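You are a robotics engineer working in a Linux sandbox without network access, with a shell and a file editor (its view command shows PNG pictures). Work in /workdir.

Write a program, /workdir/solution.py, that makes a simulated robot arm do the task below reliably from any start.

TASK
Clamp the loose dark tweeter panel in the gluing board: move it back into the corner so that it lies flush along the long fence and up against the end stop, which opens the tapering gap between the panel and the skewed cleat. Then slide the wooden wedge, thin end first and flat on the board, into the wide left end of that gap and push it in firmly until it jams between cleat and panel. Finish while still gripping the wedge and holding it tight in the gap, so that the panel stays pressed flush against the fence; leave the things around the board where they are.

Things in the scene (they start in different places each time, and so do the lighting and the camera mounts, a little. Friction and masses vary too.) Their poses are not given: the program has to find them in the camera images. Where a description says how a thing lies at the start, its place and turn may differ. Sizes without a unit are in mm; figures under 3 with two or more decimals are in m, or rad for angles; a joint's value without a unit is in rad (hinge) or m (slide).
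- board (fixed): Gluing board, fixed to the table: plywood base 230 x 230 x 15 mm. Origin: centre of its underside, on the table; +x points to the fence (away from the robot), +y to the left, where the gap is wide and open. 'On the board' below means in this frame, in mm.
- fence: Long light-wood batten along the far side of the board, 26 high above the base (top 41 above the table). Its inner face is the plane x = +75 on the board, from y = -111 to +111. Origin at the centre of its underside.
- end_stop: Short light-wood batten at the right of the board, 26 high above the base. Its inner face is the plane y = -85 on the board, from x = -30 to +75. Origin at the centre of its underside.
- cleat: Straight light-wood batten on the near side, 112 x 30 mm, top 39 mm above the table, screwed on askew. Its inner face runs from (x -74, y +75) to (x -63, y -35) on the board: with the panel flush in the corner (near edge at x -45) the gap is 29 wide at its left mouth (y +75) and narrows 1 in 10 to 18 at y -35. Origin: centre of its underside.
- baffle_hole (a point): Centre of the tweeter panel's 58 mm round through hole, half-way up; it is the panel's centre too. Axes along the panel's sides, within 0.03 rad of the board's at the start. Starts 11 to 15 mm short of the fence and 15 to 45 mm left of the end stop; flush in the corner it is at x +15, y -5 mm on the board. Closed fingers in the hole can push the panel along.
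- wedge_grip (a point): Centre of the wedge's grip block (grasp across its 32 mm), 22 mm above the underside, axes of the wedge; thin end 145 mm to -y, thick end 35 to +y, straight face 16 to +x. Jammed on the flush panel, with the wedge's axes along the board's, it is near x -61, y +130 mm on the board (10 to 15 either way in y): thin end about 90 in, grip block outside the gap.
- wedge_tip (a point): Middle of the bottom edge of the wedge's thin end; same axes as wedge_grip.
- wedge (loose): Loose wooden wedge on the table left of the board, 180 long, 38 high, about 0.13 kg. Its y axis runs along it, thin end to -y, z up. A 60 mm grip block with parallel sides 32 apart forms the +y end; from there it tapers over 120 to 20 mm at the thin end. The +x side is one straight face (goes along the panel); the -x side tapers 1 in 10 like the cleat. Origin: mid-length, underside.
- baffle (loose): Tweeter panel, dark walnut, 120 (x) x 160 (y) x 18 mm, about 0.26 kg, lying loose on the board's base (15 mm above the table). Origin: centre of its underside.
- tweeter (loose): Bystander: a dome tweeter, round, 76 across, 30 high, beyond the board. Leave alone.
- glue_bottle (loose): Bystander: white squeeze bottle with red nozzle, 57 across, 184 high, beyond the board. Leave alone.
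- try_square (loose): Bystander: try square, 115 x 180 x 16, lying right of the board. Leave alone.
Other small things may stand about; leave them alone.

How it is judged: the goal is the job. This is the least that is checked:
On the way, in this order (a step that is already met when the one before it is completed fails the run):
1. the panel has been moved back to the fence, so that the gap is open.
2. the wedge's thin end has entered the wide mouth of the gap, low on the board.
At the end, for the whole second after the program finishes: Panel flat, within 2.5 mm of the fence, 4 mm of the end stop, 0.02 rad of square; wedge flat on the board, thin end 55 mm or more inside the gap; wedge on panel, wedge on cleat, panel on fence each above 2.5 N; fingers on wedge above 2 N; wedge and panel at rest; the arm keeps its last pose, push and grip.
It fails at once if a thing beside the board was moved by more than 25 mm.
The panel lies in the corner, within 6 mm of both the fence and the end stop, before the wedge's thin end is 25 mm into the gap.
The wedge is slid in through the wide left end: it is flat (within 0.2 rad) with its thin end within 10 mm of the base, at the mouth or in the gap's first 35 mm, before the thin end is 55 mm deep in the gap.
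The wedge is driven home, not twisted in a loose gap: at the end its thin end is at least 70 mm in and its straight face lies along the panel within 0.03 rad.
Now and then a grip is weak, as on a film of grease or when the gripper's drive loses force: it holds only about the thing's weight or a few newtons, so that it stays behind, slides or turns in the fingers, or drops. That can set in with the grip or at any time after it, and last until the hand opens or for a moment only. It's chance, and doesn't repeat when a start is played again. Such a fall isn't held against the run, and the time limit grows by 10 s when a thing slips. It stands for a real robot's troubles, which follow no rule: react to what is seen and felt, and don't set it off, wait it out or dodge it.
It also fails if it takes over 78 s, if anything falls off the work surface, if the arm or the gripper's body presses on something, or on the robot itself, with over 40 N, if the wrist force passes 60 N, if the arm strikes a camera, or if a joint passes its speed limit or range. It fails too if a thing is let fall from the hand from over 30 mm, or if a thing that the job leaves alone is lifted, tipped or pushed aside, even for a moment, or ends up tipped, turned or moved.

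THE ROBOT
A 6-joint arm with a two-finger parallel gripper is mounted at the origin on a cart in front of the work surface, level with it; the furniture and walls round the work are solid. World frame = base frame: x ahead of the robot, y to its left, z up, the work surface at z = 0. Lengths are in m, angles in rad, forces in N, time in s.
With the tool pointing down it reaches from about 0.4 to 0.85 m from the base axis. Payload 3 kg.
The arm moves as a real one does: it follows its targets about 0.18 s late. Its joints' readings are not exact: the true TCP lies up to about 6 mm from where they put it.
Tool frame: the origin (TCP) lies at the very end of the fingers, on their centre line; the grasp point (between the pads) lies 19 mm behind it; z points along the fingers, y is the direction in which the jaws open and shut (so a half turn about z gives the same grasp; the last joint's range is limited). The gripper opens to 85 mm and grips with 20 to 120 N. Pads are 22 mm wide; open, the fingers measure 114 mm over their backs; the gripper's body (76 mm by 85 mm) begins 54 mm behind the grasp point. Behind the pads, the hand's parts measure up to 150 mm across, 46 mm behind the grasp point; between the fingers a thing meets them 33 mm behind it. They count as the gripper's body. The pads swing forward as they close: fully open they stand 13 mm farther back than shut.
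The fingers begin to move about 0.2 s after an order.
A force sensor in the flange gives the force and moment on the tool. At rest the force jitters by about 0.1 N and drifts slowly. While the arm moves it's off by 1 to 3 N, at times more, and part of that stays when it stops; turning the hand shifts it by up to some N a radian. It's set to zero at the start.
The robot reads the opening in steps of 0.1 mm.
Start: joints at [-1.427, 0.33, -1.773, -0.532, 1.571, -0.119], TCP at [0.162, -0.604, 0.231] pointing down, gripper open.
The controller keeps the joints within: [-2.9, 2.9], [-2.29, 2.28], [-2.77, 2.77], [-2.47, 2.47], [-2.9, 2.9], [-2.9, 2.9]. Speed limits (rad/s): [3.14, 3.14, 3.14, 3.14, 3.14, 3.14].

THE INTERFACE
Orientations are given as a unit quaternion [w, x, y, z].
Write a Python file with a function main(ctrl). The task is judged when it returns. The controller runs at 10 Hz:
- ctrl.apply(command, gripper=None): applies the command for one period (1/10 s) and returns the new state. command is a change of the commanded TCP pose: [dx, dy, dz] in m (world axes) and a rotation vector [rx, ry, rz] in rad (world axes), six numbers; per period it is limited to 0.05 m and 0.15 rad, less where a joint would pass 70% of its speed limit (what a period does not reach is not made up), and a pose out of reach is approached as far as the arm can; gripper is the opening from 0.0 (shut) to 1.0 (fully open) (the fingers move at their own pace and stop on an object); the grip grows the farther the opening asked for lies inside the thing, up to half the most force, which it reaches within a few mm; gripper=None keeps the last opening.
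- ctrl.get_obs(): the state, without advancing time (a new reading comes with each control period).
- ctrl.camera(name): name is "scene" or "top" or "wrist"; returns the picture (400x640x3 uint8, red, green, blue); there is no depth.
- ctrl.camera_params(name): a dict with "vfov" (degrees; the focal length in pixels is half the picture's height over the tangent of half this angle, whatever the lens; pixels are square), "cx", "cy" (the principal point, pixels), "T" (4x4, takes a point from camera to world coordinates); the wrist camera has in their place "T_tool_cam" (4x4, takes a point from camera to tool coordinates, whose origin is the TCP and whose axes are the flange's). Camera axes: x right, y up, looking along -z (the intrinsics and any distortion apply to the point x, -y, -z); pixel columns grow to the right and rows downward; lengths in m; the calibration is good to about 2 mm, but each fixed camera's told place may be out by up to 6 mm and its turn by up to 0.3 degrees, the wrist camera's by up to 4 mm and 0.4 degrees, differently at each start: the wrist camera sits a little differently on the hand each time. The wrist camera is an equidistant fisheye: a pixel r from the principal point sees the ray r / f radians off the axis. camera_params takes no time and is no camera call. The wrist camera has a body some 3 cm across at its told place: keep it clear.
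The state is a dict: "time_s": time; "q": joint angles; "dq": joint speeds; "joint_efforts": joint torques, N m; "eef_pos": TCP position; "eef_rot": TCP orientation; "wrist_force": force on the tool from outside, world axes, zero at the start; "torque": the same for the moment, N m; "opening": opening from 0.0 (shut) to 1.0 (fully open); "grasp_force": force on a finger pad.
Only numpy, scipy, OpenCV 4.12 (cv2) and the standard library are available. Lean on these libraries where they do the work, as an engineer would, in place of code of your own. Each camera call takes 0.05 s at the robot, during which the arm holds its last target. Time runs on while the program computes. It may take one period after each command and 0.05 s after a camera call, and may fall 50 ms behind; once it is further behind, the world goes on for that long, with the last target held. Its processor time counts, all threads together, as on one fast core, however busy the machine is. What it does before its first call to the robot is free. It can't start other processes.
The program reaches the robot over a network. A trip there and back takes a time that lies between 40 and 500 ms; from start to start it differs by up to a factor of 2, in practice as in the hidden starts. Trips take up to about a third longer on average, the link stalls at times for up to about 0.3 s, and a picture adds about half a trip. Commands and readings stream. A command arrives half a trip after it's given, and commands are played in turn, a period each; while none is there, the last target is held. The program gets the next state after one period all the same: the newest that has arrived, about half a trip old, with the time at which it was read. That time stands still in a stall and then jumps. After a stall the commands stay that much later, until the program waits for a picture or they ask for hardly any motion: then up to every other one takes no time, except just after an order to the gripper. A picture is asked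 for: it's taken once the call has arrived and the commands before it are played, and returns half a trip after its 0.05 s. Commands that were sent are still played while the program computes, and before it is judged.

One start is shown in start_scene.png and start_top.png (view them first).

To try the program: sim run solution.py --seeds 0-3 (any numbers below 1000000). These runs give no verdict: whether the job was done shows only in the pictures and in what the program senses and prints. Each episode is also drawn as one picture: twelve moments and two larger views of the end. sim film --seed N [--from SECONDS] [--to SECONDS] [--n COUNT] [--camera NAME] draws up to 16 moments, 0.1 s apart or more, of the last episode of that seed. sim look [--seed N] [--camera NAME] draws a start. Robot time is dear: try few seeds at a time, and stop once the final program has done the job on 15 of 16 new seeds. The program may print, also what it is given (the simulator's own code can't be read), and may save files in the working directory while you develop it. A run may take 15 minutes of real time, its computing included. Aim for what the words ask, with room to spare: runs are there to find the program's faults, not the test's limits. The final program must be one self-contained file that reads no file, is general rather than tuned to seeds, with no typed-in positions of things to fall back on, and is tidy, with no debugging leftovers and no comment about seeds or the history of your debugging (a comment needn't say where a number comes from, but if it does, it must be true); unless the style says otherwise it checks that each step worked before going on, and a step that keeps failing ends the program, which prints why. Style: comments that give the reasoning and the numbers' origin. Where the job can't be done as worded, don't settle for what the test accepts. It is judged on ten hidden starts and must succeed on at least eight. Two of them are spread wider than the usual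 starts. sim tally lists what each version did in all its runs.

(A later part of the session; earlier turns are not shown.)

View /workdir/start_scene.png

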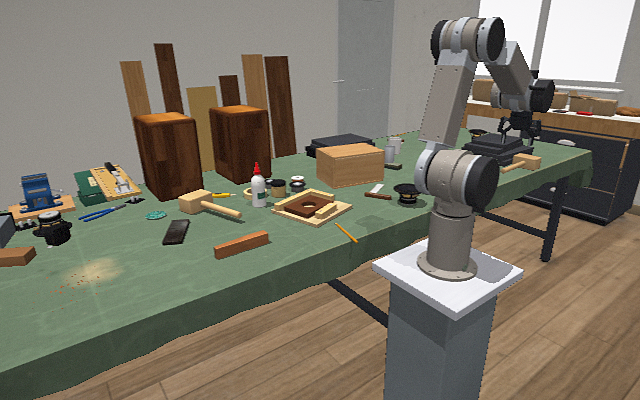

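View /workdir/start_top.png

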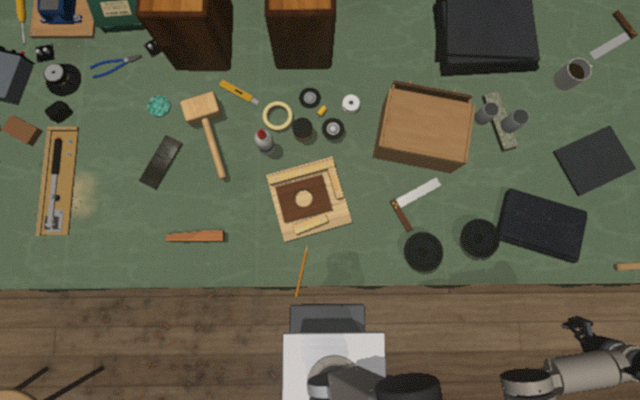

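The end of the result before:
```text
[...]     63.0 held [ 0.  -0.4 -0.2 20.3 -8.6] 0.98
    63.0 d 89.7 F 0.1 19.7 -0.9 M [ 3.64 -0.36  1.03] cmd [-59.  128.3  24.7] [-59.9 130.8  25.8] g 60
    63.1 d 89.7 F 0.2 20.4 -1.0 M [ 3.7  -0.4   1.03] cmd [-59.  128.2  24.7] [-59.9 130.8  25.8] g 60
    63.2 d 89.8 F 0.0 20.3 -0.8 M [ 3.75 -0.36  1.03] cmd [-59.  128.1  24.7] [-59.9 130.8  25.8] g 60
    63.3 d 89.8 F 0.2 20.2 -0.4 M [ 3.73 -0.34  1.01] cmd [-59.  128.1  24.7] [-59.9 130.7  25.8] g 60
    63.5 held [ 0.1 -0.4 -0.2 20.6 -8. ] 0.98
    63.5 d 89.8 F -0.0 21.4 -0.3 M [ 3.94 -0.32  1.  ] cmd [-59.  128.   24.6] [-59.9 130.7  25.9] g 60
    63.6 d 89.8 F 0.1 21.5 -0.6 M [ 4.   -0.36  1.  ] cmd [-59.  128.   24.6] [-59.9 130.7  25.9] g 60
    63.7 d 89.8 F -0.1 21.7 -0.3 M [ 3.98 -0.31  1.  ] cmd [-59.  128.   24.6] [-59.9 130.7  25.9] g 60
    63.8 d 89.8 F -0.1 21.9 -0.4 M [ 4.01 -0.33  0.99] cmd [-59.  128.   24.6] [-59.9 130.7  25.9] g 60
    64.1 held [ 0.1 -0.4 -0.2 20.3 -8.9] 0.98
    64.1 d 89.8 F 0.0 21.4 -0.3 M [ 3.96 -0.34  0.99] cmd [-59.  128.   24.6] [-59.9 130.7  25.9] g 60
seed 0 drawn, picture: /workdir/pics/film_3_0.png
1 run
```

View /workdir/pics/film_3_0.png

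```bash
cd /workdir; cat > show.py <<'E'
import sys,pickle,cv2,numpy as np
l,p=pickle.load(open(f'd/run_{sys.argv[1]}.pkl','rb'))
ts=[float(a) for a in sys.argv[2:]]
im=[]
for t in ts:
    n,i,_,o=min(p,key=lambda q:abs(q[3]['time_s']-t));i=i[...,::-1].copy();cv2.putText(i,'%.1f'%o['time_s'],(5,20),0,.7,(255,255,255),2);im.append(i)
while len(im)%3:im.append(im[0]*0)
cv2.imwrite('m.png',np.vstack([np.hstack(im[i:i+3]) for i in range(0,len(im),3)]))
E
cat > log.py <<'E'
import sys,pickle,numpy as np
np.set_printoptions(precision=1,suppress=True,linewidth=200)
l,p=pickle.load(open(f'd/run_{sys.argv[1]}.pkl','rb'))
for c,g,o in l:
    if float(sys.argv[2])<=o['time_s']<=float(sys.argv[3]): print('%.2f'%o['time_s'],c[:3]*1000,o['eef_pos']*1000,o['wrist_force'],'%.1f %.0f dq %.3f'%(o['opening']*85,o['grasp_force'],np.abs(o['dq']).max()))
E
python3 show.py 65994 4 24 28 31.3 35.3 64; python3 log.py 65994 3.5 31.5
```

View /workdir/m.png

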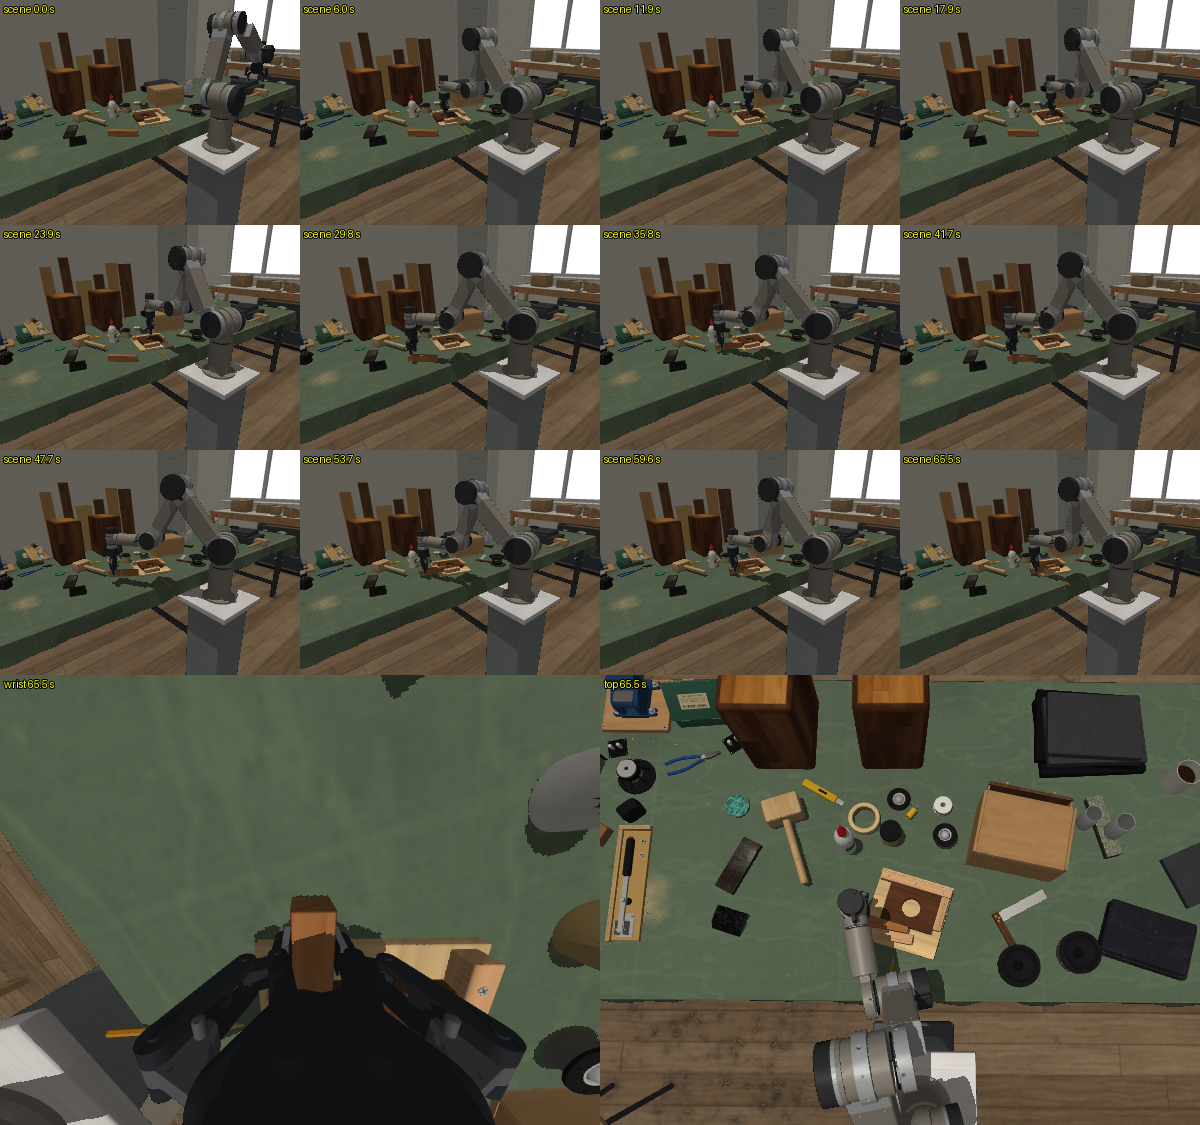

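```text
3.58 [-2.4 13.5 -0.3] [568.3  26.4 212.2] [-5.6 -9.4 -0.2] 0.0 0 dq 0.352
3.69 [-1.9  9.7 -0.2] [565.6  46.1 211.7] [ -5.6 -10.3   0.2] 0.0 0 dq 0.289
3.78 [-1.3  5.8 -0.1] [563.4  59.5 211.3] [ -5.1 -10.2   0.9] 0.0 0 dq 0.227
3.88 [-0.4  1.9 -0. ] [561.2  70.4 211. ] [-4.4 -9.8 -0.3] 0.0 0 dq 0.158
3.99 [0. 0. 0.] [559.7  77.7 210.7] [-5.2 -8.9  0.4] 0.0 0 dq 0.086
4.08 [0. 0. 0.] [559.   80.9 210.7] [ -4.9 -10.4  -0.1] 0.0 0 dq 0.040
4.18 [0. 0. 0.] [558.6  82.3 210.6] [ -4.8 -10.5  -0.3] 0.0 0 dq 0.016
4.28 [0. 0. 0.] [558.5  82.9 210.6] [ -4.7 -10.2  -0.4] 0.0 0 dq 0.006
4.51 [ 0.5 -0.1 -4.4] [558.5  83.1 210.6] [ -4.8 -10.3  -0.4] 0.0 0 dq 0.006
4.62 [  1.5  -0.3 -12.8] [558.8  83.4 210.8] [ -5.1 -10.5  -0.5] 0.0 0 dq 0.095
4.72 [  2.2  -0.4 -19.6] [560.1  83.5 207.3] [-4.9 -9.8  1.2] 0.0 0 dq 0.292
4.82 [  2.7  -0.5 -24. ] [561.4  83.5 196. ] [ -5.  -10.1   0.3] 0.0 0 dq 0.477
4.92 [  2.9  -0.5 -25.6] [563.7  83.5 178.7] [-4.5 -9.8  1.3] 0.0 0 dq 0.646
5.03 [  2.7  -0.5 -24. ] [566.8  83.6 155.3] [ -4.4 -10.1  -0. ] 0.0 0 dq 0.739
5.12 [  2.2  -0.4 -19.6] [569.6  83.6 131.8] [ -7.4 -10.1  -1. ] 0.0 0 dq 0.733
5.22 [  1.5  -0.3 -12.8] [572.1  83.7 109.4] [ -3.4 -11.4  -0.1] 0.0 0 dq 0.636
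5.33 [ 0.5 -0.1 -4.4] [573.9  83.7  90.7] [-5.2 -9.8 -1.6] 0.0 0 dq 0.472
5.42 [ 0.   0.  -2.5] [574.9  83.7  78.7] [-5.3 -9.2 -1.4] 0.0 0 dq 0.299
5.53 [ 0.  0. -7.] [575.2  83.7  69.6] [ -5.1 -10.3   0.9] 0.0 0 dq 0.189
5.62 [ 0.   0.  -9.5] [575.3  83.7  63. ] [-5.4 -9.5  0.6] 0.0 0 dq 0.191
5.72 [ 0.   0.  -9.5] [575.4  82.8  55.4] [ -4.  -10.7   1.4] 0.0 0 dq 0.239
5.83 [ 0.  0. -7.] [575.4  81.8  46.5] [ -4.6 -10.6   0.6] 0.0 0 dq 0.260
5.92 [ 0.   0.  -2.5] [575.   81.1  37.6] [-4.2 -9.9  1.4] 0.0 0 dq 0.231
6.03 [-0.2 -0.6  0. ] [574.5  80.7  30.8] [-4.9 -9.3  0.6] 0.0 0 dq 0.149
6.12 [-0.5 -1.7  0. ] [574.3  80.4  27.3] [-5.1 -9.4 -0.1] 0.0 0 dq 0.072
6.22 [-0.8 -2.8  0. ] [574.5  79.6  26. ] [ -5.  -10.3   0.3] 0.0 0 dq 0.039
6.32 [-1.  -3.7  0. ] [575.2  78.1  26.1] [-5.5 -9.8  0.3] 0.0 0 dq 0.035
6.42 [-1.3 -4.5  0. ] [574.8  75.7  25.9] [-5.6 -9.2 -0.4] 0.0 0 dq 0.052
6.53 [-1.4 -5.   0. ] [573.   72.   24.8] [ -5.3 -10.1  -0.2] 0.0 0 dq 0.067
6.62 [-1.5 -5.4  0. ] [571.3  68.2  23.7] [-4.9 -8.9  0.1] 0.0 0 dq 0.080
6.72 [-1.6 -5.5  0. ] [569.4  63.4  22.6] [-4.3 -9.8  0.6] 0.0 0 dq 0.089
6.83 [-1.5 -5.4  0. ] [567.7  57.9  22.5] [-3.9 -8.9 -0.8] 0.0 0 dq 0.096
6.92 [-1.4 -5.   0. ] [566.5  52.6  23.4] [-5.4 -8.2 -0.3] 0.0 0 dq 0.096
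7.02 [-1.3 -4.5  0. ] [565.5  47.7  24.2] [-4.8 -8.8 -0.9] 0.0 0 dq 0.095
7.12 [-1.  -3.7  0. ] [564.3  42.6  24.7] [-4.9 -8.1 -0.5] 0.0 0 dq 0.087
7.22 [-0.8 -2.8  0. ] [563.1  37.8  25. ] [-4.5 -8.4 -1.1] 0.0 0 dq 0.076
7.33 [-0.5 -1.7  0. ] [562.   34.   25.2] [-4.1 -8.6 -1. ] 0.0 0 dq 0.062
7.42 [-0.2 -0.6  0. ] [561.3  31.1  25.3] [-5.  -8.5 -1.1] 0.0 0 dq 0.045
7.52 [0. 0. 0.] [560.8  29.4  25.3] [-4.3 -8.7 -1. ] 0.0 0 dq 0.027
7.62 [0. 0. 0.] [560.5  28.3  25.3] [-4.5 -8.4 -1.6] 0.0 0 dq 0.012
7.72 [0. 0. 0.] [560.4  27.9  25.4] [-4.1 -8.2 -1.1] 0.0 0 dq 0.005
7.83 [0. 0. 0.] [560.3  27.8  25.4] [-4.3 -8.3 -1.3] 0.0 0 dq 0.002
7.92 [-0.1 -0.5  0. ] [560.3  27.7  25.4] [-4.3 -8.2 -1. ] 0.0 0 dq 0.002
8.03 [-0.1 -0.5  0. ] [560.3  27.6  25.4] [-4.3 -8.5 -1.2] 0.0 0 dq 0.006
8.12 [-0.1 -0.5  0. ] [560.2  27.2  25.4] [-4.5 -8.3 -1. ] 0.0 0 dq 0.008
8.22 [-0.1 -0.5  0. ] [560.   26.8  25.4] [-4.4 -8.5 -0.8] 0.0 0 dq 0.009
8.32 [-0.1 -0.5  0. ] [559.9  26.4  25.4] [-4.5 -8.4 -0.8] 0.0 0 dq 0.009
8.42 [-0.1 -0.5  0. ] [559.8  25.9  25.4] [-4.6 -8.5 -0.8] 0.0 0 dq 0.010
8.53 [-0.1 -0.5  0. ] [559.6  25.4  25.4] [-4.7 -8.4 -1. ] 0.0 0 dq 0.010
8.62 [-0.1 -0.5  0. ] [559.5  24.9  25.4] [-4.5 -9.  -1.2] 0.0 0 dq 0.009
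8.72 [-0.1 -0.5  0. ] [559.4  24.5  25.4] [-4.5 -8.7 -0.7] 0.0 0 dq 0.009
8.82 [-0.1 -0.5  0. ] [559.2  24.   25.4] [-4.8 -8.4 -1.5] 0.0 0 dq 0.009
8.92 [-0.1 -0.5  0. ] [559.1  23.5  25.4] [-4.7 -8.6 -0.9] 0.0 0 dq 0.009
9.03 [-0.1 -0.5  0. ] [559.   23.   25.4] [-4.7 -8.8 -0.8] 0.0 0 dq 0.008
9.11 [-0.1 -0.5  0. ] [558.8  22.6  25.4] [-5.  -8.9 -1. ] 0.0 0 dq 0.010
9.22 [-0.1 -0.5  0. ] [558.7  22.   25.4] [-4.9 -8.9 -1.2] 0.0 0 dq 0.009
9.32 [-0.1 -0.5  0. ] [558.6  21.5  25.4] [-4.6 -8.5 -0.8] 0.0 0 dq 0.009
9.42 [-0.1 -0.5  0. ] [558.4  21.1  25.4] [-4.6 -8.6 -1. ] 0.0 0 dq 0.010
9.52 [-0.1 -0.5  0. ] [558.3  20.7  25.4] [-3.4 -6.7 -1.9] 0.0 2 dq 0.009
9.61 [-0.1 -0.5  0. ] [558.2  20.4  25.4] [-1.5 -3.8 -2.6] 0.0 3 dq 0.009
9.71 [0.4 1.3 0. ] [558.2  20.4  25.4] [ 0.6  0.2 -4.3] 0.0 5 dq 0.009
9.82 [1.2 4.1 0. ] [558.2  20.4  25.5] [ 0.9  0.5 -4.5] 0.0 6 dq 0.001
9.92 [2.3 8.2 0. ] [558.2  20.4  25.5] [ 0.8  0.4 -4.3] 0.0 6 dq 0.001
10.03 [1.2 4.1 0. ] [558.1  21.3  25.5] [-5.2 -9.1 -1.5] 0.0 0 dq 0.129
10.12 [ 1.4 -0.2  0. ] [560.3  26.2  26.8] [-4.6 -9.3 -0.7] 0.0 0 dq 0.106
10.22 [ 3.8 -0.6  0. ] [562.7  30.9  27.8] [-6.2 -9.4 -0.1] 0.0 0 dq 0.079
10.32 [ 5.1 -0.8  0. ] [565.2  33.3  28.4] [ -5.4 -10.6  -0. ] 0.0 0 dq 0.106
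10.42 [ 5.1 -0.8  0. ] [568.3  34.4  27.5] [-5.6 -9.6  0.4] 0.0 0 dq 0.145
10.53 [ 3.8 -0.6  0. ] [572.8  34.6  26.6] [ -5.5 -10.1   0.3] 0.0 0 dq 0.164
10.62 [ 1.4 -0.2  0. ] [576.7  34.3  26.1] [ -5.  -10.4   0.1] 0.0 0 dq 0.149
10.72 [0. 0. 0.] [580.1  34.1  25.8] [ -5.4 -10.1   1. ] -0.0 0 dq 0.097
10.82 [0. 0. 0.] [582.2  33.9  25.6] [ -7.4 -10.2   2.1] -0.0 1 dq 0.043
10.92 [0. 0. 0.] [583.   33.9  25.6] [-7.4 -9.6  2.9] -0.0 2 dq 0.020
11.02 [0. 0. 0.] [583.3  33.9  25.5] [-7.8 -9.5  3.3] -0.0 2 dq 0.008
11.12 [0. 0. 0.] [583.4  33.8  25.5] [-8.2 -9.6  3.8] -0.0 2 dq 0.003
11.22 [ 0.5 -0.1  0. ] [583.5  33.8  25.5] [-8.3 -9.5  4.4] -0.0 2 dq 0.002
11.32 [ 0.5 -0.1  0. ] [583.6  33.9  25.5] [-9.  -9.5  4.6] -0.0 2 dq 0.009
11.42 [ 0.5 -0.1  0. ] [583.9  33.8  25.5] [-8.9 -9.9  4.8] -0.0 2 dq 0.014
11.51 [ 0.5 -0.1  0. ] [584.3  33.8  25.5] [-8.7 -9.4  4.6] -0.0 2 dq 0.014
11.62 [ 0.5 -0.1  0. ] [584.8  33.8  25.5] [-8.9 -9.5  5.4] -0.0 2 dq 0.015
11.72 [ 0.5 -0.1  0. ] [585.2  33.7  25.5] [-8.7 -9.5  5.1] -0.0 2 dq 0.015
11.82 [ 0.5 -0.1  0. ] [585.8  33.7  25.5] [-8.6 -9.5  5.4] -0.0 2 dq 0.016
11.92 [ 0.5 -0.1  0. ] [586.2  33.7  25.5] [-8.1 -9.6  5.2] -0.0 2 dq 0.016
12.03 [ 0.5 -0.1  0. ] [586.7  33.6  25.5] [-8.6 -9.8  4.8] -0.0 2 dq 0.017
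12.12 [ 0.5 -0.1  0. ] [587.2  33.6  25.5] [-8.2 -9.5  5. ] -0.0 2 dq 0.016
12.22 [ 0.4 -0.1  0. ] [587.6  33.6  25.5] [-8.7 -9.4  5.1] -0.0 2 dq 0.017
12.32 [ 0.4 -0.1  0. ] [588.1  33.5  25.5] [-8.6 -9.2  4.9] -0.0 2 dq 0.015
12.43 [ 0.4 -0.1  0. ] [588.6  33.5  25.5] [-8.8 -9.   4.9] -0.0 2 dq 0.015
12.53 [ 0.5 -0.1  0. ] [589.   33.5  25.5] [-8.7 -9.1  5.1] -0.0 2 dq 0.015
12.62 [ 0.4 -0.1  0. ] [589.4  33.4  25.5] [-8.6 -9.3  5.3] -0.0 2 dq 0.017
12.72 [ 0.4 -0.1  0. ] [589.9  33.4  25.5] [-8.7 -9.2  5.4] -0.0 2 dq 0.016
12.81 [ 0.4 -0.1  0. ] [590.2  33.4  25.5] [-8.3 -8.8  5.3] -0.0 2 dq 0.015
12.93 [ 0.3 -0.1  0. ] [590.7  33.4  25.5] [-9.3 -9.3  5.8] -0.0 3 dq 0.013
13.02 [ 0.4 -0.1  0. ] [591.   33.3  25.5] [-9.1 -9.3  6. ] -0.0 3 dq 0.012
13.12 [ 0.3 -0.1  0. ] [591.3  33.3  25.4] [-14.6  -9.   10. ] -0.0 6 dq 0.011
13.22 [-1.5  0.4  0. ] [591.5  33.3  25.3] [-18.8  -9.1  13.2] -0.0 8 dq 0.010
13.32 [-2.9  0.8  0. ] [591.5  33.3  25.3] [-19.   -9.3  13.5] -0.0 9 dq 0.001
13.42 [-2.9  0.8  0. ] [591.5  33.3  25.3] [-19.2  -9.1  13.5] -0.0 9 dq 0.002
13.52 [0.  0.  3.6] [590.5  33.4  24.6] [-6.2 -8.1  1.4] -0.0 1 dq 0.072
13.62 [0.  0.  9.5] [586.8  33.6  22.6] [-5.  -9.7 -1.3] 0.0 0 dq 0.084
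13.72 [ 0.   0.  11.7] [586.7  33.6  28.6] [-6.2 -9.5 -1.2] 0.0 0 dq 0.208
13.82 [0.  0.  9.5] [586.8  33.6  37.9] [ -6.  -10.1  -1. ] 0.0 0 dq 0.286
13.93 [0.  0.  3.6] [586.2  33.7  47.7] [ -5.5 -10.8  -0.1] 0.0 0 dq 0.283
14.03 [-3.7  0.6  2.5] [585.9  33.7  55.9] [ -5.6 -10.2  -0.3] 0.0 0 dq 0.199
14.12 [-10.4   1.7   6.9] [584.7  33.8  60.9] [ -4.2 -10.   -0. ] 0.0 0 dq 0.160
14.22 [-15.1   2.4  10. ] [579.7  34.1  66. ] [-3.8 -9.3 -0.9] 0.0 0 dq 0.260
14.32 [-16.8   2.7  11.1] [571.4  34.7  72.2] [-4.6 -9.7 -0.1] 0.0 0 dq 0.382
14.43 [-15.1   2.4  10. ] [557.8  35.6  82. ] [-5.  -9.8 -1.2] 0.0 0 dq 0.499
14.53 [-10.4   1.7   6.9] [543.4  37.5  92.1] [-4.2 -9.3  0.5] 0.0 0 dq 0.528
14.62 [-3.7  0.6  2.5] [530.9  39.6 100.6] [ -5.1 -10.4  -0.2] 0.0 0 dq 0.466
14.72 [0. 0. 0.] [520.5  41.3 107.5] [ -5.2 -10.6   0. ] 0.0 0 dq 0.307
14.82 [0. 0. 0.] [514.4  42.6 111.2] [-5.3 -9.6  0.4] 0.0 0 dq 0.145
14.92 [0. 0. 0.] [511.7  43.6 112.6] [ -4.6 -10.5  -0.7] 0.0 0 dq 0.056
15.03 [0. 0. 0.] [510.5  44.3 113.1] [ -4.8 -10.1  -0.4] 0.0 0 dq 0.019
15.12 [0. 0. 0.] [510.1  44.7 113.2] [ -4.7 -10.   -0.2] 0.0 0 dq 0.010
15.35 [ 3.3 -0.3 -2.5] [509.8  45.1 113.3] [ -4.7 -10.4  -0. ] 0.0 0 dq 0.002
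15.46 [ 9.2 -0.9 -7. ] [509.8  45.1 113.3] [-4.5 -9.9  1.6] 0.0 0 dq 0.028
15.55 [ 13.3  -1.3 -10.1] [510.7  45.  108.7] [ -6.1 -10.9  -0.5] 0.0 0 dq 0.254
15.66 [ 14.7  -1.4 -11.2] [520.3  44.2 102.4] [ -4.  -10.6  -0.2] 0.0 0 dq 0.411
15.74 [ 13.3  -1.3 -10.1] [529.8  43.6  95.3] [-3.7 -9.7  1. ] 0.0 0 dq 0.475
15.86 [ 9.2 -0.9 -7. ] [544.3  42.8  84.4] [-4.5 -9.2 -0.6] 0.0 0 dq 0.473
15.96 [ 3.3 -0.3 -2.5] [555.9  42.1  75.5] [-4.6 -9.4 -0.6] 0.0 0 dq 0.395
16.05 [ 0.   0.  -2.5] [563.9  41.7  69.1] [ -5.  -10.6  -0.1] 0.0 0 dq 0.272
16.16 [ 0.  0. -7.] [570.5  41.3  64.6] [-5.  -9.8  0.2] 0.0 0 dq 0.175
16.26 [ 0.   0.  -9.5] [573.4  41.1  60.1] [ -4.9 -10.1   0.3] 0.0 0 dq 0.186
16.36 [ 0.   0.  -9.5] [574.7  41.   53.6] [ -4.4 -10.6   0.3] 0.0 0 dq 0.235
16.40 [ 0.  0. -7.] [575.   40.9  50.3] [ -6.1 -10.3   0.9] 0.0 0 dq 0.251
16.56 [ 0.   0.  -2.5] [575.6  39.5  37. ] [ -5.5 -10.2  -0.1] 0.0 0 dq 0.230
16.65 [-0.4 -1.4  0. ] [575.7  39.   31. ] [-5.  -9.8  0.2] 0.0 0 dq 0.156
16.75 [-1.1 -3.7  0. ] [575.7  38.3  27.4] [-5.3 -9.3  0.2] 0.0 0 dq 0.076
16.85 [-1.3 -4.6 -0. ] [576.1  36.6  26.3] [-4.8 -9.4  0.4] 0.0 0 dq 0.046
16.96 [-1.1 -3.7  0. ] [577.2  33.2  27. ] [-5.3 -9.9 -0.2] 0.0 0 dq 0.064
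17.06 [-0.4 -1.4  0. ] [576.6  29.4  26.8] [ -4.5 -10.    0.6] 0.0 0 dq 0.066
17.15 [0. 0. 0.] [574.5  26.6  25.6] [-5.2 -9.3  0.4] 0.0 0 dq 0.050
17.26 [0. 0. 0.] [572.9  24.7  24.6] [-4.8 -9.7  0.1] 0.0 0 dq 0.026
17.36 [0. 0. 0.] [572.1  24.1  24.2] [-4.9 -9.9 -0.1] 0.0 0 dq 0.012
17.46 [0. 0. 0.] [571.7  23.8  23.9] [-4.8 -9.7 -0.2] 0.0 0 dq 0.006
17.56 [0. 0. 0.] [571.5  23.8  23.8] [-4.9 -9.9 -0.4] 0.0 0 dq 0.002
17.65 [-0.1 -0.5  0. ] [571.4  23.7  23.7] [-4.8 -9.9 -0.5] 0.0 0 dq 0.003
17.76 [-0.1 -0.5  0. ] [571.2  23.6  23.6] [-5.1 -9.7 -0.1] 0.0 0 dq 0.006
17.86 [-0.1 -0.5  0. ] [571.1  23.3  23.6] [-4.7 -9.2 -0.4] 0.0 0 dq 0.008
17.96 [-0.1 -0.5  0. ] [570.9  22.8  23.5] [-5.  -9.3 -0.8] 0.0 0 dq 0.014
18.05 [-0.1 -0.5  0. ] [571.   22.4  24.2] [-4.6 -9.5  0.2] 0.0 0 dq 0.012
18.16 [-0.1 -0.5  0. ] [571.   21.9  24.5] [-4.7 -9.5 -0.1] 0.0 0 dq 0.010
18.25 [-0.1 -0.5  0. ] [571.2  21.4  24.9] [-5.3 -9.9 -0.1] 0.0 0 dq 0.009
18.35 [-0.1 -0.5  0. ] [571.   20.9  24.9] [-4.7 -9.7 -0.2] 0.0 0 dq 0.009
18.38 [-0.1 -0.5  0. ] [571.   20.8  24.9] [-4.8 -9.4  0.1] 0.0 0 dq 0.009
18.56 [-0.1 -0.3  0. ] [570.6  20.2  24.8] [-5.3 -9.6  0.3] 0.0 0 dq 0.009
18.66 [-0.1 -0.5  0. ] [570.7  19.8  25.1] [-4.6 -9.4 -0.5] 0.0 0 dq 0.017
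18.75 [-0.1 -0.5  0. ] [570.6  19.4  25.1] [-4.9 -9.5 -0.2] 0.0 0 dq 0.008
18.86 [-0.1 -0.4  0. ] [570.5  19.   25.1] [-4.3 -7.6  0.6] 0.0 1 dq 0.009
18.95 [-0.1 -0.4  0. ] [570.3  18.7  25. ] [-4.  -7.7  1.2] 0.0 1 dq 0.008
19.06 [-0.1 -0.4  0. ] [570.2  18.3  25.1] [-4.6 -9.  -0.7] 0.0 0 dq 0.011
19.15 [-0.1 -0.4  0. ] [570.1  17.8  25.1] [-4.2 -8.1  1. ] 0.0 1 dq 0.008
19.25 [-0.1 -0.4  0. ] [570.   17.4  25. ] [-4.6 -7.2  2.3] 0.0 1 dq 0.007
19.36 [-0.1 -0.4  0. ] [569.9  17.   25. ] [-3.6 -5.2  1.9] 0.0 2 dq 0.008
19.46 [-0.1 -0.4  0. ] [569.9  17.   25. ] [-2.1 -3.6  2.7] 0.0 3 dq 0.010
19.55 [0.5 1.7 0. ] [569.8  17.   25. ] [-1.  -2.3  2.3] 0.0 4 dq 0.009
19.66 [1.2 4.1 0. ] [569.9  17.   25. ] [-1.  -2.1  2.5] 0.0 4 dq 0.001
19.75 [2.3 8.2 0. ] [569.8  17.   25. ] [-0.9 -2.4  2.3] 0.0 4 dq 0.002
19.86 [1.2 4.1 0. ] [569.8  18.1  24.9] [ -5.  -11.4  -0.6] 0.0 0 dq 0.143
19.95 [ 2.2 -0.1  0. ] [571.6  23.1  26.1] [ -5.4 -11.    0.2] 0.0 0 dq 0.109
20.06 [ 4.3 -0.2  0. ] [574.6  28.4  27.4] [ -5.  -10.   -1.1] 0.0 0 dq 0.093
20.15 [ 2.2 -0.1  0. ] [577.6  31.   28. ] [ -5.  -10.7   0.4] 0.0 0 dq 0.118
20.25 [0. 0. 0.] [580.3  32.4  27.1] [ -5.4 -10.   -0.2] 0.0 0 dq 0.102
20.36 [0. 0. 0.] [582.2  33.   26.2] [ -5.6 -10.   -0.2] 0.0 0 dq 0.049
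20.45 [0. 0. 0.] [582.8  33.   25.7] [-5.2 -9.9  0. ] 0.0 0 dq 0.022
20.55 [0. 0. 0.] [583.1  33.1  25.4] [ -5.2 -10.1  -0.1] 0.0 0 dq 0.010
20.66 [0. 0. 0.] [583.2  33.1  25.2] [ -5.  -10.   -0.2] 0.0 0 dq 0.003
20.76 [ 0.5 -0.1  0. ] [583.2  33.1  25.1] [ -4.8 -10.   -0.1] 0.0 0 dq 0.003
20.86 [ 0.5 -0.1  0. ] [583.4  33.1  25. ] [ -5.  -10.2   0.3] 0.0 0 dq 0.010
20.95 [ 0.5 -0.1  0. ] [583.6  33.1  25. ] [-5.3 -9.8  0.1] 0.0 0 dq 0.015
21.05 [ 0.5 -0.1  0. ] [584.1  33.   25. ] [-5.4 -9.9  0.1] 0.0 0 dq 0.017
21.16 [ 0.5 -0.1  0. ] [584.6  33.   25. ] [ -5.2 -10.    0. ] 0.0 0 dq 0.015
21.25 [ 0.5 -0.1  0. ] [585.  33.  25.] [-5.1 -9.8  0.1] 0.0 0 dq 0.015
21.36 [ 0.5 -0.1  0. ] [585.5  32.9  25. ] [-5.4 -9.6  0.4] 0.0 0 dq 0.017
21.46 [ 0.5 -0.1  0. ] [586.   32.9  25. ] [-5.5 -9.3 -0.2] 0.0 0 dq 0.016
21.56 [ 0.5 -0.1  0. ] [586.4  32.8  25. ] [-5.5 -9.5 -0.1] 0.0 0 dq 0.016
21.65 [ 0.5 -0.1  0. ] [586.9  32.8  25. ] [-5.3 -9.2 -0.1] 0.0 0 dq 0.017
21.76 [ 0.4 -0.1  0. ] [587.4  32.8  25. ] [-5.3 -9.3  0.1] 0.0 0 dq 0.016
21.86 [ 0.5 -0.1  0. ] [587.8  32.7  25. ] [-5.1 -9.9  0.1] 0.0 0 dq 0.017
21.96 [ 0.4 -0.1  0. ] [588.3  32.7  25. ] [-5.  -9.2 -0. ] 0.0 0 dq 0.016
22.05 [ 0.4 -0.1  0. ] [588.7  32.7  25. ] [-5.6 -9.6  0.2] 0.0 0 dq 0.017
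22.15 [ 0.4 -0.1  0. ] [589.1  32.6  25. ] [-5.6 -9.5 -0.3] 0.0 0 dq 0.015
22.15 [ 0.4 -0.1  0. ] [589.1  32.6  25. ] [-5.6 -9.5 -0.3] 0.0 0 dq 0.015
22.36 [ 0. -0.  0.] [589.8  32.6  24.9] [-6.1 -9.2 -0. ] -0.0 0 dq 0.007
22.46 [ 0.5 -0.1  0. ] [589.9  32.4  24.9] [-6.3 -8.5 -0.1] -0.0 0 dq 0.013
22.55 [ 0.3 -0.1  0. ] [590.1  31.9  24.9] [-7.7 -7.3  0.2] -0.0 1 dq 0.017
22.66 [ 0.3 -0.1  0. ] [590.3  31.9  24.8] [-12.   -6.3   3.1] -0.0 4 dq 0.010
22.75 [-1.5  0.4  0. ] [590.5  31.9  24.7] [-15.9  -5.8   5.9] -0.0 6 dq 0.009
22.85 [-2.9  0.8  0. ] [590.6  31.9  24.6] [-18.9  -5.4   8.6] -0.0 7 dq 0.002
22.95 [-2.9  0.8  0. ] [590.6  31.9  24.6] [-19.1  -5.5   8.7] -0.0 7 dq 0.000
23.05 [0.  0.  3.6] [590.6  31.9  24.6] [-19.2  -5.5   8.9] -0.0 7 dq 0.001
23.16 [0.  0.  9.5] [588.1  32.   23. ] [-5.4 -9.3 -0. ] -0.0 0 dq 0.083
23.24 [ 0.   0.  11.7] [585.8  32.2  23. ] [-5.5 -9.8 -0.8] 0.0 0 dq 0.097
23.35 [0.  0.  9.5] [586.7  32.1  31.2] [-4.4 -9.3 -0.1] 0.0 0 dq 0.237
23.45 [0.  0.  3.6] [585.9  32.2  40. ] [-5.7 -9.7 -0.4] 0.0 0 dq 0.289
23.56 [-3.7  0.6  2.5] [585.5  32.2  50.5] [-3.8 -9.6 -0.4] 0.0 0 dq 0.253
23.65 [-10.4   1.7   6.9] [585.1  32.2  57.2] [ -5.4 -10.2  -0.7] 0.0 0 dq 0.180
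23.75 [-15.    2.4  10. ] [583.   32.4  62. ] [-4.9 -9.4 -0.5] 0.0 0 dq 0.181
23.81 [-16.6   2.7  11.1] [580.1  32.6  64.8] [-3.2 -9.5 -0.9] 0.0 0 dq 0.234
23.96 [-15.    2.4  10. ] [566.1  33.6  75.3] [ -2.5 -10.1  -0.8] 0.0 0 dq 0.434
24.06 [-10.4   1.7   6.9] [552.7  34.6  84.9] [-5.2 -9.1 -1.7] 0.0 0 dq 0.515
24.06 [-3.7  0.6  2.5] [552.7  34.6  84.9] [-5.2 -9.1 -1.7] 0.0 0 dq 0.515
24.06 [0. 0. 0.] [552.7  34.6  84.9] [-5.2 -9.1 -1.7] 0.0 0 dq 0.515
24.35 [0. 0. 0.] [519.3  39.8 107.7] [ -5.  -10.    0.8] 0.0 0 dq 0.183
24.46 [0. 0. 0.] [514.8  41.6 110.1] [ -5.5 -10.4  -0.3] 0.0 0 dq 0.127
24.50 [0. 0. 0.] [513.3  42.2 110.9] [ -5.1 -10.4  -0.4] 0.0 0 dq 0.108
24.65 [0. 0. 0.] [510.6  43.8 112.5] [-5.2 -9.7  0. ] 0.0 0 dq 0.033
24.76 [0. 0. 0.] [509.9  44.3 112.8] [-5.3 -9.7 -0.4] 0.0 0 dq 0.011
24.86 [0. 0. 0.] [509.7  44.6 112.9] [-4.4 -9.7 -0.3] 0.0 0 dq 0.006
25.09 [0.  0.  4.8] [509.6  44.7 113. ] [-4.7 -9.8 -0.6] 0.0 0 dq 0.007
25.19 [ 0.   0.  13.5] [509.1  44.8 113.8] [ -4.6 -10.2  -0.8] 0.0 0 dq 0.108
25.29 [ 0.   0.  19.6] [506.8  44.9 117.3] [ -4.3 -10.   -0.6] 0.0 0 dq 0.330
25.40 [ 0.   0.  21.7] [505.6  45.  128.3] [-5.6 -9.3 -0.9] 0.0 0 dq 0.579
25.50 [ 0.   0.  19.6] [506.1  44.9 144.8] [-4.1 -9.9 -1.2] 0.0 0 dq 0.732
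25.60 [ 0.   0.  13.5] [506.6  44.9 163.7] [ -4.1 -11.3  -1.4] 0.0 0 dq 0.747
25.70 [0.  0.  4.8] [506.7  44.9 181.4] [ -6.2 -10.4   0.6] 0.0 0 dq 0.622
25.78 [-0.2  2.5  0. ] [506.6  44.9 192.8] [-5. -9. -0.] 0.0 0 dq 0.431
25.78 [-0.5  7.5  0. ] [506.6  44.9 192.8] [-5. -9. -0.] 0.0 0 dq 0.431
25.99 [-0.8 12.3  0. ] [507.4  46.5 206.1] [-5.6 -9.9  0.1] 4.7 0 dq 0.083
26.09 [-1.  16.7  0. ] [508.1  47.5 208.2] [ -5.1 -10.7  -0. ] 19.5 0 dq 0.081
26.19 [-1.3 20.6  0. ] [508.4  51.6 209.3] [ -6.  -10.9  -1.1] 34.4 0 dq 0.221
26.29 [-1.5 23.8  0. ] [508.2  60.  210.2] [ -5.3 -10.2  -0.3] 49.2 0 dq 0.371
26.40 [-1.6 26.4  0. ] [507.7  74.1 211.7] [ -3.8 -12.2   0. ] 64.9 0 dq 0.536
26.50 [-1.7 28.1  0. ] [507.1  91.4 213.9] [-5.2 -9.9  0.8] 78.6 0 dq 0.668
26.60 [-1.8 29.   0. ] [506.1 112.4 214.5] [-6.4 -9.3  1.6] 85.0 0 dq 0.783
26.70 [-1.8 29.   0. ] [504.8 136.3 214.6] [-6.1 -8.8 -0.6] 85.0 0 dq 0.867
26.80 [-1.7 28.1  0. ] [503.3 162.5 214.7] [ -7.3 -10.    0.4] 85.0 0 dq 0.924
26.89 [-1.6 26.4  0. ] [501.9 187.9 214.9] [-5.9 -7.6 -1.1] 85.0 0 dq 0.947
26.92 [-1.5 23.8  0. ] [501.5 195.  214.9] [-5.9 -8.1 -0.9] 85.0 0 dq 0.950
26.92 [-1.3 20.6  0. ] [501.5 195.  214.9] [-5.9 -8.1 -0.9] 85.0 0 dq 0.950
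27.19 [-1.  16.7  0. ] [496.7 271.9 215.3] [-7.5 -8.6  2. ] 85.0 0 dq 0.847
27.30 [-0.8 12.3  0. ] [494.8 299.3 215.3] [-5.3 -8.8 -2.2] 85.0 0 dq 0.755
27.39 [-0.5  7.5  0. ] [493.4 320.2 215.4] [-6.9 -7.8 -1.2] 85.0 0 dq 0.658
27.50 [-0.2  2.5  0. ] [491.8 341.3 215.5] [-6.  -6.6  1.6] 85.0 0 dq 0.528
27.59 [0. 0. 0.] [490.7 355.6 215.5] [-6.7 -6.3  0.4] 85.0 0 dq 0.407
27.70 [0. 0. 0.] [489.7 367.7 215.4] [-6.7 -7.5 -0.2] 85.0 0 dq 0.253
27.80 [0. 0. 0.] [489.2 374.  214.1] [-6.2 -6.9  0.2] 85.0 0 dq 0.129
27.90 [0. 0. 0.] [489.  376.8 212.7] [-6.3 -8.1 -0. ] 85.0 0 dq 0.054
28.00 [0. 0. 0.] [489.  377.9 211.8] [-6.6 -7.7  0.3] 85.0 0 dq 0.023
28.10 [0. 0. 0.] [489.  378.3 211.2] [-6.3 -7.8  0.4] 85.0 0 dq 0.009
28.37 [-0.1  0.1 -4.5] [489.  378.6 210.6] [-6.8 -7.7  0.5] 85.0 0 dq 0.006
28.42 [ -0.4   0.3 -13. ] [488.9 378.6 210.2] [-7.2 -7.6  1.1] 85.0 0 dq 0.021
28.42 [ -0.6   0.4 -20. ] [488.9 378.6 210.2] [-7.2 -7.6  1.1] 85.0 0 dq 0.021
28.42 [ -0.8   0.5 -24.5] [488.9 378.6 210.2] [-7.2 -7.6  1.1] 85.0 0 dq 0.021
28.76 [ -0.8   0.5 -26. ] [489.2 379.4 195.7] [-6.8 -7.3  1.1] 56.1 0 dq 0.136
28.88 [ -0.8   0.5 -24.5] [489.  379.7 185.8] [-8.3 -8.5  1. ] 56.0 0 dq 0.415
28.97 [ -0.6   0.4 -20. ] [488.7 380.1 170.3] [-5.1 -5.9  2.3] 56.0 0 dq 0.590
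29.07 [ -0.4   0.3 -13. ] [488.3 380.7 146.6] [-5.6 -7.9  0.8] 56.0 0 dq 0.696
29.18 [-0.1  0.1 -4.5] [487.6 381.2 122.8] [-5.6 -8.8 -0. ] 56.0 0 dq 0.691
29.27 [ 0.   0.  -2.5] [486.9 381.5 102.2] [-6.8 -8.1  0.5] 56.0 0 dq 0.604
29.37 [ 0.   0.  -6.9] [486.  381.7  83.6] [-6.7 -8.2  0.5] 56.0 0 dq 0.445
29.48 [  0.   0. -10.] [485.3 381.8  70.4] [-6.2 -6.8 -0.5] 56.0 0 dq 0.258
29.57 [  0.    0.  -11.1] [484.9 381.8  63.4] [-7.3 -7.2  0. ] 56.0 0 dq 0.175
29.67 [  0.   0. -10.] [484.8 381.9  58. ] [-6.6 -7.2 -0.3] 56.0 0 dq 0.186
29.77 [ 0.   0.  -6.9] [484.8 381.8  50.4] [-6.9 -6.5  1. ] 56.0 0 dq 0.227
29.87 [ 0.   0.  -2.5] [484.6 381.7  40.8] [-6.7 -7.2  0.1] 56.0 0 dq 0.264
29.98 [0. 0. 0.] [483.9 381.4  29.5] [-5.7 -5.9 -0.5] 56.0 0 dq 0.259
30.07 [0. 0. 0.] [483.1 380.8  20.1] [-6.3 -7.4  0.3] 56.0 0 dq 0.202
30.15 [0. 0. 0.] [482.5 380.5  15. ] [-7.3 -7.4  0.6] 56.0 0 dq 0.138
30.15 [0. 0. 0.] [482.5 380.5  15. ] [-7.3 -7.4  0.6] 56.0 0 dq 0.138
30.37 [0. 0. 0.] [482.7 380.6  10. ] [-6.4 -7.3  0.2] 56.0 0 dq 0.025
30.48 [0. 0. 0.] [483.5 381.1  10.2] [-6.7 -7.4 -0. ] 56.0 0 dq 0.011
30.57 [0. 0. 0.] [483.9 381.3  10.3] [-6.6 -7.9  0. ] 56.0 0 dq 0.006
30.68 [0. 0. 0.] [484.1 381.4  10.4] [-6.7 -7.5  0.2] 56.0 0 dq 0.005
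30.77 [0. 0. 0.] [484.2 381.5  10.5] [-6.5 -7.2  0.1] 56.0 0 dq 0.002
30.88 [0. 0. 0.] [484.3 381.6  10.5] [-6.6 -7.4  0.1] 54.6 0 dq 0.002
30.98 [0. 0. 0.] [484.3 381.6  10.5] [-7.  -7.7  0.3] 40.4 0 dq 0.001
31.07 [0. 0. 0.] [484.6 381.8  10.9] [-7.2 -8.   0.5] 31.0 59 dq 0.005
31.18 [0. 0. 0.] [484.6 381.8  10.8] [-6.7 -7.1 -0.2] 31.0 59 dq 0.001
31.43 [0.  0.  2.1] [484.6 381.8  10.8] [-6.7 -7.5 -0.3] 31.0 59 dq 0.001
```

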